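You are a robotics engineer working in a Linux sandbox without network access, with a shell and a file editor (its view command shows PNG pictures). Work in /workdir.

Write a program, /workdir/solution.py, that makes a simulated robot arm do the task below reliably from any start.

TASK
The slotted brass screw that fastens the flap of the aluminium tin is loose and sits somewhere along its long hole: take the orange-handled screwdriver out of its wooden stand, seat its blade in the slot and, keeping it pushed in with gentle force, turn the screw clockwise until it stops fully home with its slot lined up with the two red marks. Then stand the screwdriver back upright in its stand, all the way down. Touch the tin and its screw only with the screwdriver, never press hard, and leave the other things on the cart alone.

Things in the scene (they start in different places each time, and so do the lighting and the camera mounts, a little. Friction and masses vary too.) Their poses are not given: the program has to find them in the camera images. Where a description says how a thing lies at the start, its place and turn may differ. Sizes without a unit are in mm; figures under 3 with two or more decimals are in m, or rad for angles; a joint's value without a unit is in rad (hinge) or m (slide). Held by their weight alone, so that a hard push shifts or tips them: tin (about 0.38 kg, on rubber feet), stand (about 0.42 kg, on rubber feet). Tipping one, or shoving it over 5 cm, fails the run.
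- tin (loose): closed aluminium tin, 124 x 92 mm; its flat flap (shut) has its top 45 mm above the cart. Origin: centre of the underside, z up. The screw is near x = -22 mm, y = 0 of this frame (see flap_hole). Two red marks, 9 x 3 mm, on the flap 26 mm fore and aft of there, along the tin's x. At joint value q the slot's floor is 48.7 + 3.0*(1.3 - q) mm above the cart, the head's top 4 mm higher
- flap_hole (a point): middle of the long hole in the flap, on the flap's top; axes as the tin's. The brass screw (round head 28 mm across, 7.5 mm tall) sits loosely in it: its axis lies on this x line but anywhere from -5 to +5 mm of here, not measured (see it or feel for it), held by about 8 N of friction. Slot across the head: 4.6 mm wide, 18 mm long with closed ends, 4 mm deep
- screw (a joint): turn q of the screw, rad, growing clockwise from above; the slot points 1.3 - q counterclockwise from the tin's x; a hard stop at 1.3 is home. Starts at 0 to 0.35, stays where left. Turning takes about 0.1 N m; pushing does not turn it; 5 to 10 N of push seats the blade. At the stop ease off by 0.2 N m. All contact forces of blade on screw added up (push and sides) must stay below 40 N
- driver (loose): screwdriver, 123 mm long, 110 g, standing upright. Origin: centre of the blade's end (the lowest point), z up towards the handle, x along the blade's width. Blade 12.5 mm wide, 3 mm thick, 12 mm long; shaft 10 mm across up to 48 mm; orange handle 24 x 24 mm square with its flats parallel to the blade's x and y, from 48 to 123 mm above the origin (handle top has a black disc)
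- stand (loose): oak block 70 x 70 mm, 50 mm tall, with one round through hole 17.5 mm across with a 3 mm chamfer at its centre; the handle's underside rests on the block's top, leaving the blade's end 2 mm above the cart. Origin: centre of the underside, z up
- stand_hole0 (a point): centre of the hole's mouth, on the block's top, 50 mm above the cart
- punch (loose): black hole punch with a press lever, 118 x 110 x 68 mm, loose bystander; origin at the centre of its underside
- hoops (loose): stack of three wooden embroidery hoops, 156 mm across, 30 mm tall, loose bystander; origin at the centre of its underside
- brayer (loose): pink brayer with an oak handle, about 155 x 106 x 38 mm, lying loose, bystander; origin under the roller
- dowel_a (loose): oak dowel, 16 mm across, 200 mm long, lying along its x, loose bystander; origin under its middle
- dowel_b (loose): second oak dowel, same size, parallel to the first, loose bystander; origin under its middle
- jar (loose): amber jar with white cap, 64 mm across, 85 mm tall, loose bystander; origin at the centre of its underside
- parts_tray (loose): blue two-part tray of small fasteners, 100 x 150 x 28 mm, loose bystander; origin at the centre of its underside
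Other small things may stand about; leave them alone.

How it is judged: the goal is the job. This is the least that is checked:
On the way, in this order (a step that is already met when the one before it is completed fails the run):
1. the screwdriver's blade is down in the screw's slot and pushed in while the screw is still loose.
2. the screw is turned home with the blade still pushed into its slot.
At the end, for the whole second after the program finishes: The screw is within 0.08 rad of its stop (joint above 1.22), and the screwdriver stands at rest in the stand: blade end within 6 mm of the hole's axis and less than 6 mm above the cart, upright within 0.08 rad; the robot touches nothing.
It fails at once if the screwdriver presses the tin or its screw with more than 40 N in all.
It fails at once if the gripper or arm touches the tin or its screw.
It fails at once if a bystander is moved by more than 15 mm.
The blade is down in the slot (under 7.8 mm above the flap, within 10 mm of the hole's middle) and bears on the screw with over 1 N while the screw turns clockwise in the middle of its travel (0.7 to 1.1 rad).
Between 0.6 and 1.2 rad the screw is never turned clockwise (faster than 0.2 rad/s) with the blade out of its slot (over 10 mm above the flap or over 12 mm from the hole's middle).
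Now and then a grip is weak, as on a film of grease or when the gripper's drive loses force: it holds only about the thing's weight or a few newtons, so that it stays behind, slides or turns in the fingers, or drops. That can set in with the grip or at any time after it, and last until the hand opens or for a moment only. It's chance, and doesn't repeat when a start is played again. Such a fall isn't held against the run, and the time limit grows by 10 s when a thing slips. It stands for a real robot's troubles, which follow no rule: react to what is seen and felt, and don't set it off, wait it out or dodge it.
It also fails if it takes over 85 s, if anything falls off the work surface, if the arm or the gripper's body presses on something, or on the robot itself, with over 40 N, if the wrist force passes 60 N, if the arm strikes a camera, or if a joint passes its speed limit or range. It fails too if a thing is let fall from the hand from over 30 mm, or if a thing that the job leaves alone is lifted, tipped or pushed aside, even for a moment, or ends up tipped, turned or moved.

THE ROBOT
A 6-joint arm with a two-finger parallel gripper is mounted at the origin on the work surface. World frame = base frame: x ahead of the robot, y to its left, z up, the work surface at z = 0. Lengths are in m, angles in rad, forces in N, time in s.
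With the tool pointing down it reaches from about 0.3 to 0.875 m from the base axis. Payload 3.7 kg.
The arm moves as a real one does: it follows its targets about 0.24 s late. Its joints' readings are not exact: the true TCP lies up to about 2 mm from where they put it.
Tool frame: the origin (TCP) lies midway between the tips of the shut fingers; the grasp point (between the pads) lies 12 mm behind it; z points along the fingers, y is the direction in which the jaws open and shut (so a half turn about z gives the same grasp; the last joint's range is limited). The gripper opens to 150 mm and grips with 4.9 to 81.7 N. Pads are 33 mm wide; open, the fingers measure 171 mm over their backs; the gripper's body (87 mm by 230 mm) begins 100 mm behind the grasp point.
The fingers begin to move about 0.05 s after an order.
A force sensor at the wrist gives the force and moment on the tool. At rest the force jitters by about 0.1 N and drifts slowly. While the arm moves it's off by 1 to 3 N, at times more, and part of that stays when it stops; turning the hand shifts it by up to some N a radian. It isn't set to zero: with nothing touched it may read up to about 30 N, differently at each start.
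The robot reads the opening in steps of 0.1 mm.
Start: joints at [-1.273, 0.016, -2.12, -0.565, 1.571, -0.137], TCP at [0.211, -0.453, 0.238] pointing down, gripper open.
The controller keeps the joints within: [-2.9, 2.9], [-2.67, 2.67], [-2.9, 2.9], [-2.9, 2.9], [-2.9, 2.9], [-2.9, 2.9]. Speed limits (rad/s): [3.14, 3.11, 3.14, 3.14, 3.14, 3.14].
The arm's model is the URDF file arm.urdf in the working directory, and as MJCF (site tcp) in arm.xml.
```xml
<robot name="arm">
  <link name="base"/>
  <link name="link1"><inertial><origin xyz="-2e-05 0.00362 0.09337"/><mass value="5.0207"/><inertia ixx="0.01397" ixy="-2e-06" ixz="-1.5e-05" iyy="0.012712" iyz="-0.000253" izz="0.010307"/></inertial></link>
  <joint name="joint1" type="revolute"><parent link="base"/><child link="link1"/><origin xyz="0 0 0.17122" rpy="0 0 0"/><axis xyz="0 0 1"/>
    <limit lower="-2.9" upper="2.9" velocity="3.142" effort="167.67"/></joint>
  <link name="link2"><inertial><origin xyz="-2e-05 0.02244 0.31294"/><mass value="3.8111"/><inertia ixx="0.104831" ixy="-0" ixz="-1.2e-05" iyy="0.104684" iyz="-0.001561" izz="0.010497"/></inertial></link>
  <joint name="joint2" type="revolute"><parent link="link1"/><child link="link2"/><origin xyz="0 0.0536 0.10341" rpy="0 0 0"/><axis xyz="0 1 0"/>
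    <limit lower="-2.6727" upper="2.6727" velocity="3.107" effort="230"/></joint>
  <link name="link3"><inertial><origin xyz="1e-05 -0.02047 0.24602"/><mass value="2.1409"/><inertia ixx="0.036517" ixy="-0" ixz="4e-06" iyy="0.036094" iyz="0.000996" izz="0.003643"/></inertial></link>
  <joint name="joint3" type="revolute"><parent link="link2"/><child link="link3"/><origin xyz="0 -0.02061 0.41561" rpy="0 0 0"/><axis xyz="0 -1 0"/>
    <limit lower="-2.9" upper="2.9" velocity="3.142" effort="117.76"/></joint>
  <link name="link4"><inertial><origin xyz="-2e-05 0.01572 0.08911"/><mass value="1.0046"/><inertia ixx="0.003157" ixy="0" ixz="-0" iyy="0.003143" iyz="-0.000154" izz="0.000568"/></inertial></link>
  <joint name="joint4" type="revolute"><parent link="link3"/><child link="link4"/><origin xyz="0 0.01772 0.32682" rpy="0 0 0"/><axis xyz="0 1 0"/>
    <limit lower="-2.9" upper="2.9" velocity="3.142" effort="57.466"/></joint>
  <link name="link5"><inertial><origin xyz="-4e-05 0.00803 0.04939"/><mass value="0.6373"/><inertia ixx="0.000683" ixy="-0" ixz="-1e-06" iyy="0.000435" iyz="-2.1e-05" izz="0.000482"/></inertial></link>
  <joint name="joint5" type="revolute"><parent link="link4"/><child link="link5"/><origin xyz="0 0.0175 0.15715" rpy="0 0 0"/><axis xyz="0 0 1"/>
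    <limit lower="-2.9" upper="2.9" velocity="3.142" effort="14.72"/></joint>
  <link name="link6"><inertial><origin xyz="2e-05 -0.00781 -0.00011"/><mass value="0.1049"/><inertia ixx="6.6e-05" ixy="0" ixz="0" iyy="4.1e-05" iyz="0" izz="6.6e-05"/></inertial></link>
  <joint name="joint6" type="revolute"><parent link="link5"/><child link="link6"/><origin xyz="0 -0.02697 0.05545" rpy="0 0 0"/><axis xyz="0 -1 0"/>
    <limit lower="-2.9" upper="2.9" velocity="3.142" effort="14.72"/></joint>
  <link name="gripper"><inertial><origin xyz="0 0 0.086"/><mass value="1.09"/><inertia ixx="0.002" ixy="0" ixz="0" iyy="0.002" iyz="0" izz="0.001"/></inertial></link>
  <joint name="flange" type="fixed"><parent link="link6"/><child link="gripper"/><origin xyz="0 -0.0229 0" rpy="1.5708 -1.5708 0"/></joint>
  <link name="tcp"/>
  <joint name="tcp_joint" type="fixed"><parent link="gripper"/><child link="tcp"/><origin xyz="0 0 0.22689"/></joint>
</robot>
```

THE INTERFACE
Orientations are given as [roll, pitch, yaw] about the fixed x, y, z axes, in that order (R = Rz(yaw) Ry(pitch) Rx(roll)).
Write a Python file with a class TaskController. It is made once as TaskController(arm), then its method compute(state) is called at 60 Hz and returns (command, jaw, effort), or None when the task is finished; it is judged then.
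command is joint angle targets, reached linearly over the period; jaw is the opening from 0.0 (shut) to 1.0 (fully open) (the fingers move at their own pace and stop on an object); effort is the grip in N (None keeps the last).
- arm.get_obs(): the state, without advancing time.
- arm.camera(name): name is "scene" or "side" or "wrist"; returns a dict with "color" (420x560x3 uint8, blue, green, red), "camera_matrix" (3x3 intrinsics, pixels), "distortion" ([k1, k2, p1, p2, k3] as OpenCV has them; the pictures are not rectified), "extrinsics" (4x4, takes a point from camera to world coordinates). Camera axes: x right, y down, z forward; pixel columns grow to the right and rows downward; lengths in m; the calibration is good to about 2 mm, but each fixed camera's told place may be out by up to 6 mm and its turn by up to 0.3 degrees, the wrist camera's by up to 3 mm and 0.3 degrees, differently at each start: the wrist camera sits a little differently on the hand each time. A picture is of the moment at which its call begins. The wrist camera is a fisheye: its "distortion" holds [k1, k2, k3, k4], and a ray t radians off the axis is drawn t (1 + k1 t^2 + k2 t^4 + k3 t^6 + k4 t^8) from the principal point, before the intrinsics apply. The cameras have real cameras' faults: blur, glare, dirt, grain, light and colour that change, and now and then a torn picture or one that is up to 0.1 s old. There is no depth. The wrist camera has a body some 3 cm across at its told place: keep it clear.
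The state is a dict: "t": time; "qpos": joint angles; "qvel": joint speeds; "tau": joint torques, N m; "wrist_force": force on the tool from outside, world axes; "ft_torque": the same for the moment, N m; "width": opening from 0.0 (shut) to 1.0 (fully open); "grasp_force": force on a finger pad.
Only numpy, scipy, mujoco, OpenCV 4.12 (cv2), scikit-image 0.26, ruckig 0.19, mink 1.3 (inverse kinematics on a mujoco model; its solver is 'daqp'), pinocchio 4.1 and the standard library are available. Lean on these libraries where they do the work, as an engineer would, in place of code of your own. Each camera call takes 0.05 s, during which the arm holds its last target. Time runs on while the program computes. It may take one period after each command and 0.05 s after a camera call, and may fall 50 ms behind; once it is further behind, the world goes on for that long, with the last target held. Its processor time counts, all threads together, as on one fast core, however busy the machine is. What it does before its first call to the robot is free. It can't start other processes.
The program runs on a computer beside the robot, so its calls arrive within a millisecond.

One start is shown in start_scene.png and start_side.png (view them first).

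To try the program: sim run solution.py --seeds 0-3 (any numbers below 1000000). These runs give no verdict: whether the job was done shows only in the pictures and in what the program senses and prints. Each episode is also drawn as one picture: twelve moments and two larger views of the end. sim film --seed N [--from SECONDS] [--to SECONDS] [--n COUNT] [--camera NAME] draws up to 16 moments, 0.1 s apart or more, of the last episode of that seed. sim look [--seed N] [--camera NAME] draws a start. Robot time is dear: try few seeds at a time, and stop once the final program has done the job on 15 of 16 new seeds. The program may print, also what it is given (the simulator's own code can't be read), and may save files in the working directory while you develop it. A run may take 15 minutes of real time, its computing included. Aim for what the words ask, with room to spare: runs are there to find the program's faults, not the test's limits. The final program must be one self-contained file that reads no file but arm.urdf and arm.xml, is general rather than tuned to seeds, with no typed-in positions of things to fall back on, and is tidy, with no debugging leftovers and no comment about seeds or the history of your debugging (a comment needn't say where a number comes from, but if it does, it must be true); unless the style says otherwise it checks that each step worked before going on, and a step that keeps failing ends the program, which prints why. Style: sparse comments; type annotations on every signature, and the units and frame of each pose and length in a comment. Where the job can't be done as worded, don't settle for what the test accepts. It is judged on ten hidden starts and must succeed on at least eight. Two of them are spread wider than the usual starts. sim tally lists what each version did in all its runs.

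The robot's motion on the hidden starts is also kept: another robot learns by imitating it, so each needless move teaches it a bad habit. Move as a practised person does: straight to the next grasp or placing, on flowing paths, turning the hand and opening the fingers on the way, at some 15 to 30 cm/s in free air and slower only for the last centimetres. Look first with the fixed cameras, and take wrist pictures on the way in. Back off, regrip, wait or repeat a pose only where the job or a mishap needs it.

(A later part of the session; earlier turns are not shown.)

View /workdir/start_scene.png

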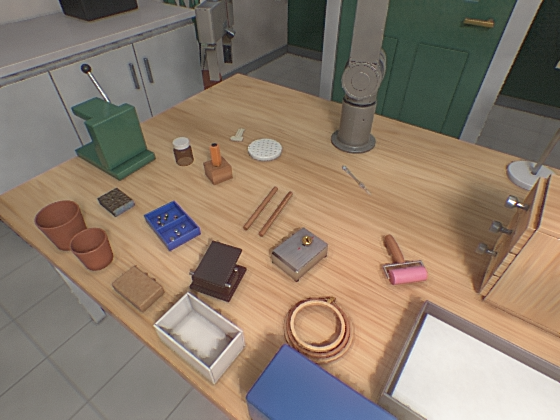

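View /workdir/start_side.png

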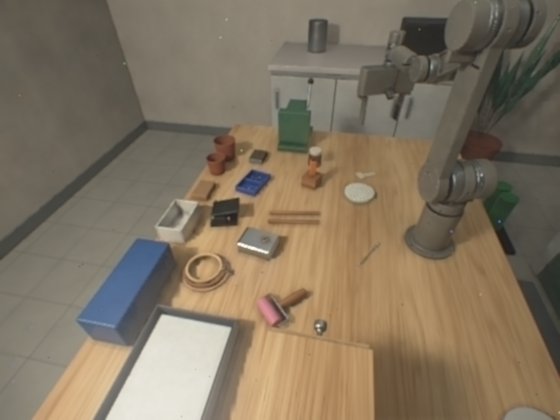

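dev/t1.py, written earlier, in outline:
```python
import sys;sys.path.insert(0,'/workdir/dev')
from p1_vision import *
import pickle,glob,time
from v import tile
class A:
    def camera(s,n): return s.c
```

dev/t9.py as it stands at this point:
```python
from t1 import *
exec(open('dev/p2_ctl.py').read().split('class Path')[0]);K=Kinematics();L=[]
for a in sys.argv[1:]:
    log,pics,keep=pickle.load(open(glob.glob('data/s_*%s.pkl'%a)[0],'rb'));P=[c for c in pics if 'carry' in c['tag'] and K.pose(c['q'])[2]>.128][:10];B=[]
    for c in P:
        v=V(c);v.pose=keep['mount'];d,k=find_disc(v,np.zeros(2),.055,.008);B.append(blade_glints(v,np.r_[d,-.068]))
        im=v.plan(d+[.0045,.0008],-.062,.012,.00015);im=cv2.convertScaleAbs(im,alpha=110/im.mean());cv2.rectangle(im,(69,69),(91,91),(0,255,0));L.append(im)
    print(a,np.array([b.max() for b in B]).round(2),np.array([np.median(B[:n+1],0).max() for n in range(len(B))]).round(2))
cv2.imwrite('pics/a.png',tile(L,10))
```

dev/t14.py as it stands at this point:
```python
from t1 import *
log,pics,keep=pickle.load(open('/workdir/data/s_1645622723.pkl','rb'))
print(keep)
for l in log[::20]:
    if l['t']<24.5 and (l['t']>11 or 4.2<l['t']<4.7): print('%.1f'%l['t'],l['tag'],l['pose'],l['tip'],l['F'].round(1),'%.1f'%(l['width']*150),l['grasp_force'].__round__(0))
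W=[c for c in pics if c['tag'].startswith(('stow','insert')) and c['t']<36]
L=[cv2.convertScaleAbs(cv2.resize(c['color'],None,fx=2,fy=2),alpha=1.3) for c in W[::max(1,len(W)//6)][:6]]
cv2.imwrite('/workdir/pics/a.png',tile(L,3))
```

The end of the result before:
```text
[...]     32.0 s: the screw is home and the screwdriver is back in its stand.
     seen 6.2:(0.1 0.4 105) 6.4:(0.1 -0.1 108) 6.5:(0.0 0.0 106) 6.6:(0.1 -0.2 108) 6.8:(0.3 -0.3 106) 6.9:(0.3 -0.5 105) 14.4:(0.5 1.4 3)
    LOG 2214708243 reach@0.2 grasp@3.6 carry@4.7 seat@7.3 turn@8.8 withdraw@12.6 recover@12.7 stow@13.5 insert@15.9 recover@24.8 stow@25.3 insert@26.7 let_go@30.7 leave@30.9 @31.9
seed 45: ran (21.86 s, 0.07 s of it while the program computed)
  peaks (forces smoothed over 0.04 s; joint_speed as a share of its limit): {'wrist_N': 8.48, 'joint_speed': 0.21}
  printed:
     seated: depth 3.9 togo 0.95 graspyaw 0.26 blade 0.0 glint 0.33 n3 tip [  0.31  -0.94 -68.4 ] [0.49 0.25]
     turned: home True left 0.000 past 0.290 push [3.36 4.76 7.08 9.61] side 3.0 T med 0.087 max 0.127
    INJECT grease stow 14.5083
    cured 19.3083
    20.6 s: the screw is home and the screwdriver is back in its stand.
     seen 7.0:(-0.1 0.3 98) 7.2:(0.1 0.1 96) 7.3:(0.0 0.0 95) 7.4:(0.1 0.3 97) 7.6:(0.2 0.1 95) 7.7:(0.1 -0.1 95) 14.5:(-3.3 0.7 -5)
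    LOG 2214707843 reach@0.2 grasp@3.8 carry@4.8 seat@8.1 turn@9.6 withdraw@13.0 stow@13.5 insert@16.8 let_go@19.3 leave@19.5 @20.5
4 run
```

```bash
cd /workdir; cat > dev/t14.py <<'E'
from t1 import *
log,pics,keep=pickle.load(open(glob.glob('data/s_*%s.pkl'%sys.argv[1])[0],'rb'));t0,t1=map(float,sys.argv[2:4]);k=int(sys.argv[4])
for l in log[::k]:
    if t0<l['t']<t1: print('%.1f'%l['t'],l['tag'][:22].ljust(22),l['pose'],l['tip'],l['F'].round(1),'%.1f'%(l['width']*150),l['grasp_force'].__round__(1))
W=[c for c in pics if c['name']=='wrist' and t0<c['t']<t1]
L=[]
for c in W[::max(1,len(W)//12)][:12]:
    im=cv2.convertScaleAbs(cv2.resize(c['color'][40:180,50:190],None,fx=3,fy=3),alpha=1.3);cv2.putText(im,'%.1f'%c['t'],(2,14),0,.5,(0,255,0));L.append(im)
cv2.imwrite('pics/a.png',tile(L,4))
E
python3 dev/t14.py 8243 11.5 31 18
```

View /workdir/pics/a.png

```text
11.6 turn/tick              [ 0.5386  0.1099  0.1172  0.1085 -0.0035] [0.5395 0.1113 0.0486] [0.4 0.1 5.8] 24.0 80.0
11.9 turn/until/tick        [ 0.5385  0.11    0.1172  0.0594 -0.0034] [0.5395 0.1113 0.0485] [0.6 0.2 6.3] 24.0 80.0
12.2 turn/until/tick        [ 0.5385  0.11    0.1172  0.0601 -0.0034] [0.5395 0.1114 0.0485] [0.6 0.1 6.2] 24.0 80.0
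12.5 turn/until/tick        [ 0.5386  0.1099  0.1172  0.1459 -0.0026] [0.5394 0.1114 0.0486] [ 0.2 -0.2  4.9] 24.0 80.0
12.9 recover/wait/until/tic [ 0.5387  0.1099  0.1172  0.2199 -0.0001] [0.5389 0.1113 0.0485] [ 0.7 -0.5  6.2] 24.0 80.0
13.2 recover/tick           [0.5378 0.1098 0.1174 0.2288 0.0024] [0.5557 0.1159 0.0509] [ 1.1 -0.7 -0.4] 24.0 80.0
13.5 stow/watch/wait/until/ [0.5378 0.11   0.1275 0.2294 0.0028] [0.5556 0.1161 0.061 ] [ 0.2 -0.1 -0.9] 24.0 80.0
14.0 stow/watch/wait/until/ [0.5391 0.1026 0.1668 0.2315 0.0028] [0.557  0.1087 0.1003] [0.1 0.6 0.2] 24.0 80.0
14.5 stow/watch/wait/until/ [0.5418 0.0004 0.1727 0.2291 0.0608] [0.5559 0.0055 0.1052] [ 0.3  0.2 -0.6] 24.0 80.0
14.9 stow/watch/wait/until/ [ 0.5444 -0.1161  0.1719  0.2269  0.1245] [ 0.5542 -0.112   0.1036] [ 0.6  0.2 -0.5] 24.0 80.0
15.4 stow/watch/wait/until/ [ 0.5435 -0.1549  0.1542  0.2298  0.1488] [ 0.5517 -0.1511  0.0856] [0.7 0.4 0.3] 24.0 80.0
15.9 insert/press/tick      [ 0.5515 -0.1549  0.1315  0.2295  0.1511] [ 0.5596 -0.1511  0.0629] [-0.   0.1  0.2] 24.0 80.0
16.2 insert/press/tick      [ 0.5534 -0.1543  0.1261  0.2294  0.1501] [ 0.5616 -0.1505  0.0576] [ 0.1 -0.   0.5] 24.0 80.0
16.5 insert/hop/until/tick  [ 0.5545 -0.1542  0.1239  0.2293  0.1486] [ 0.5628 -0.1503  0.0553] [-0.4  0.2  5.6] 24.0 80.0
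16.8 insert/hop/until/tick  [ 0.5544 -0.154   0.1239  0.2294  0.1492] [ 0.5626 -0.1502  0.0553] [ 0.9 -0.9  4.8] 24.0 80.0
17.1 insert/hop/until/tick  [ 0.5526 -0.1536  0.1245  0.2303  0.1505] [ 0.5608 -0.1498  0.056 ] [0.  0.  0.3] 24.0 80.0
17.4 insert/press/tick      [ 0.5501 -0.1545  0.1246  0.2295  0.1507] [ 0.5583 -0.1507  0.0561] [-0.   0.   0.3] 24.0 80.0
17.7 insert/hop/until/tick  [ 0.5508 -0.1549  0.1237  0.2293  0.148 ] [ 0.5591 -0.1511  0.0552] [-0.5  1.1  5.9] 24.0 80.0
18.0 insert/hop/until/tick  [ 0.5506 -0.1549  0.1237  0.2294  0.1486] [ 0.5589 -0.1511  0.0552] [0.4 0.7 5.9] 24.0 80.0
18.3 insert/hop/until/tick  [ 0.5513 -0.155   0.1247  0.2285  0.1502] [ 0.5595 -0.1512  0.0562] [-0.1 -0.1  0.2] 24.0 80.0
18.6 insert/press/tick      [ 0.5567 -0.1535  0.1252  0.2292  0.1503] [ 0.5649 -0.1497  0.0566] [-0.  -0.   0.1] 24.0 80.0
18.9 insert/hop/until/tick  [ 0.5578 -0.153   0.1237  0.2295  0.1502] [ 0.5659 -0.1492  0.0551] [-0.6  0.7  4.7] 24.0 80.0
19.2 insert/hop/until/tick  [ 0.5579 -0.153   0.1237  0.2295  0.1501] [ 0.566  -0.1492  0.0552] [-0.7  0.7  3.3] 24.0 80.0
19.5 insert/hop/until/tick  [ 0.5568 -0.1525  0.1246  0.2293  0.1509] [ 0.5649 -0.1487  0.0561] [ 0.1 -0.1  0.2] 24.0 80.0
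19.8 insert/press/tick      [ 0.5534 -0.1503  0.1249  0.2295  0.1509] [ 0.5615 -0.1465  0.0564] [0.  0.  0.2] 24.0 80.0
20.1 insert/press/tick      [ 0.5537 -0.1502  0.1236  0.2292  0.148 ] [ 0.562  -0.1464  0.0551] [-0.5  0.8  5.4] 24.0 80.0
20.4 insert/hop/until/tick  [ 0.5541 -0.1501  0.1234  0.2294  0.1472] [ 0.5624 -0.1463  0.0549] [-0.3  0.4  6.4] 24.0 80.0
20.7 insert/hop/until/tick  [ 0.5536 -0.1499  0.1238  0.2301  0.149 ] [ 0.5619 -0.146   0.0552] [ 0.4 -0.1  1.7] 24.0 80.0
21.0 insert/press/tick      [ 0.5547 -0.1557  0.1255  0.2293  0.1488] [ 0.5629 -0.1519  0.0569] [ 0.  -0.1 -0. ] 24.0 80.0
21.3 insert/press/tick      [ 0.5546 -0.1574  0.1236  0.2295  0.1511] [ 0.5627 -0.1536  0.0551] [-0.7  0.8  2.6] 24.0 80.0
21.6 insert/hop/until/tick  [ 0.5552 -0.1576  0.1234  0.2296  0.1497] [ 0.5634 -0.1538  0.0548] [-0.6  1.5  4.6] 24.0 80.0
21.9 insert/hop/until/tick  [ 0.5548 -0.1575  0.1237  0.2297  0.1507] [ 0.5629 -0.1537  0.0551] [0.5 0.3 1.5] 24.0 80.0
22.2 insert/hop/until/tick  [ 0.5492 -0.1564  0.1244  0.2295  0.1517] [ 0.5572 -0.1526  0.0559] [-0.  -0.   0.1] 24.0 80.0
22.5 insert/press/tick      [ 0.5466 -0.1559  0.1244  0.2294  0.1502] [ 0.5547 -0.1521  0.0559] [-0.  0. -0.] 24.0 80.0
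22.8 insert/hop/until/tick  [ 0.5471 -0.1561  0.1231  0.2292  0.1475] [ 0.5555 -0.1522  0.0546] [-0.3  1.2  6.9] 24.0 80.0
23.1 insert/hop/until/tick  [ 0.5471 -0.1561  0.1232  0.2294  0.1476] [ 0.5554 -0.1522  0.0546] [-0.1  0.8  5.6] 24.0 80.0
23.4 insert/hop/until/tick  [ 0.5478 -0.1562  0.1243  0.2285  0.149 ] [ 0.5561 -0.1524  0.0558] [-0.2 -0.1  0.2] 24.0 80.0
23.7 insert/hop/until/tick  [ 0.5585 -0.1533  0.1247  0.2293  0.1496] [ 0.5667 -0.1495  0.0562] [0.1 0.  0.6] 24.0 80.0
24.0 insert/press/tick      [ 0.5609 -0.1521  0.1235  0.2295  0.1515] [ 0.5689 -0.1483  0.0549] [ 0.1 -0.1  1.8] 24.0 80.0
24.3 insert/until/tick      [ 0.5616 -0.152   0.1231  0.2294  0.1502] [ 0.5698 -0.1481  0.0545] [-0.5  0.5  4.4] 24.0 80.0
24.6 insert/until/tick      [ 0.5605 -0.1515  0.1291  0.2297  0.1534] [ 0.5685 -0.1478  0.0606] [-0.1 -0.  -1. ] 24.0 80.0
24.9 recover/wait/until/tic [ 0.5619 -0.1521  0.1492  0.2292  0.1489] [ 0.5702 -0.1483  0.0807] [-0.  -0.   0.3] 24.0 80.0
25.2 recover/tick           [ 0.5612 -0.1518  0.1528  0.2295  0.151 ] [ 0.547  -0.1532  0.0819] [-0.  -0.   0.1] 24.0 80.0
25.6 stow/watch/wait/until/ [ 0.5615 -0.1514  0.162   0.2303  0.1442] [ 0.5478 -0.1527  0.0909] [-0.1  0.1 -0.6] 24.0 80.0
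26.1 stow/watch/wait/until/ [ 0.5504 -0.1544  0.1638  0.2285 -0.0117] [ 0.5476 -0.1532  0.0915] [-0.9 -0.2 -0. ] 24.0 80.0
26.6 stow/watch/wait/until/ [ 0.5583 -0.1535  0.1441  0.229  -0.0458] [ 0.5579 -0.1517  0.0718] [-0.8 -0.2 -0.8] 24.0 80.0
26.9 insert/press/tick      [ 0.5612 -0.1523  0.1314  0.2295 -0.0466] [ 0.5608 -0.1505  0.059 ] [ 0.  -0.  -0.1] 24.0 80.0
27.2 insert/press/tick      [ 0.5615 -0.1522  0.1274  0.2294 -0.047 ] [ 0.5611 -0.1504  0.0551] [-0.   0.  -0.2] 24.0 80.0
27.5 insert/press/tick      [ 0.5614 -0.1522  0.1236  0.2294 -0.0468] [ 0.561  -0.1504  0.0513] [-0.   0.   0.1] 24.0 80.0
27.8 insert/press/tick      [ 0.5614 -0.1522  0.12    0.2294 -0.0467] [ 0.561  -0.1504  0.0476] [-0.   0.  -0.1] 24.0 80.0
28.1 insert/press/tick      [ 0.5614 -0.1522  0.1164  0.2294 -0.0467] [ 0.561  -0.1504  0.044 ] [-0. -0. -0.] 24.0 80.0
28.4 insert/wait/until/tick [ 0.5614 -0.1522  0.1128  0.2294 -0.0467] [ 0.561  -0.1504  0.0404] [-0.1  0.   0. ] 24.0 80.0
28.7 insert/tick            [ 0.5617 -0.1523  0.1092  0.2295 -0.0476] [ 0.5614 -0.1505  0.0369] [-0.   0.   0.4] 24.0 80.0
29.1 insert/tick            [ 0.5611 -0.152   0.0892  0.2294 -0.0454] [ 0.5606 -0.1502  0.0169] [-0.   0.  -0.9] 24.0 80.0
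29.4 insert/press/tick      [ 0.5615 -0.1522  0.0823  0.2294 -0.0468] [ 0.5611 -0.1504  0.01  ] [-0.  -0.   0.1] 24.0 80.0
29.7 insert/press/tick      [ 0.5615 -0.1522  0.0804  0.2294 -0.047 ] [ 0.5611 -0.1504  0.008 ] [-0.  -0.  -0.4] 24.0 80.0
30.0 insert/press/tick      [ 0.5614 -0.1522  0.0786  0.2294 -0.0468] [ 0.5611 -0.1504  0.0063] [-0.  -0.  -0.1] 24.0 80.0
30.3 insert/press/tick      [ 0.5614 -0.1522  0.0771  0.2294 -0.0467] [ 0.561  -0.1504  0.0048] [-0.   0.  -0.2] 24.0 80.0
30.6 insert/press/tick      [ 0.5614 -0.1522  0.0756  0.2294 -0.0467] [ 0.561  -0.1504  0.0033] [-0.   0.1 -0.3] 24.0 80.0
30.9 let_go/wait/until/tick [ 0.5616 -0.152   0.0753  0.2296 -0.0476] [ 0.5616 -0.152   0.0753] [-0.1 -0.   0.4] 32.0 0.0
```

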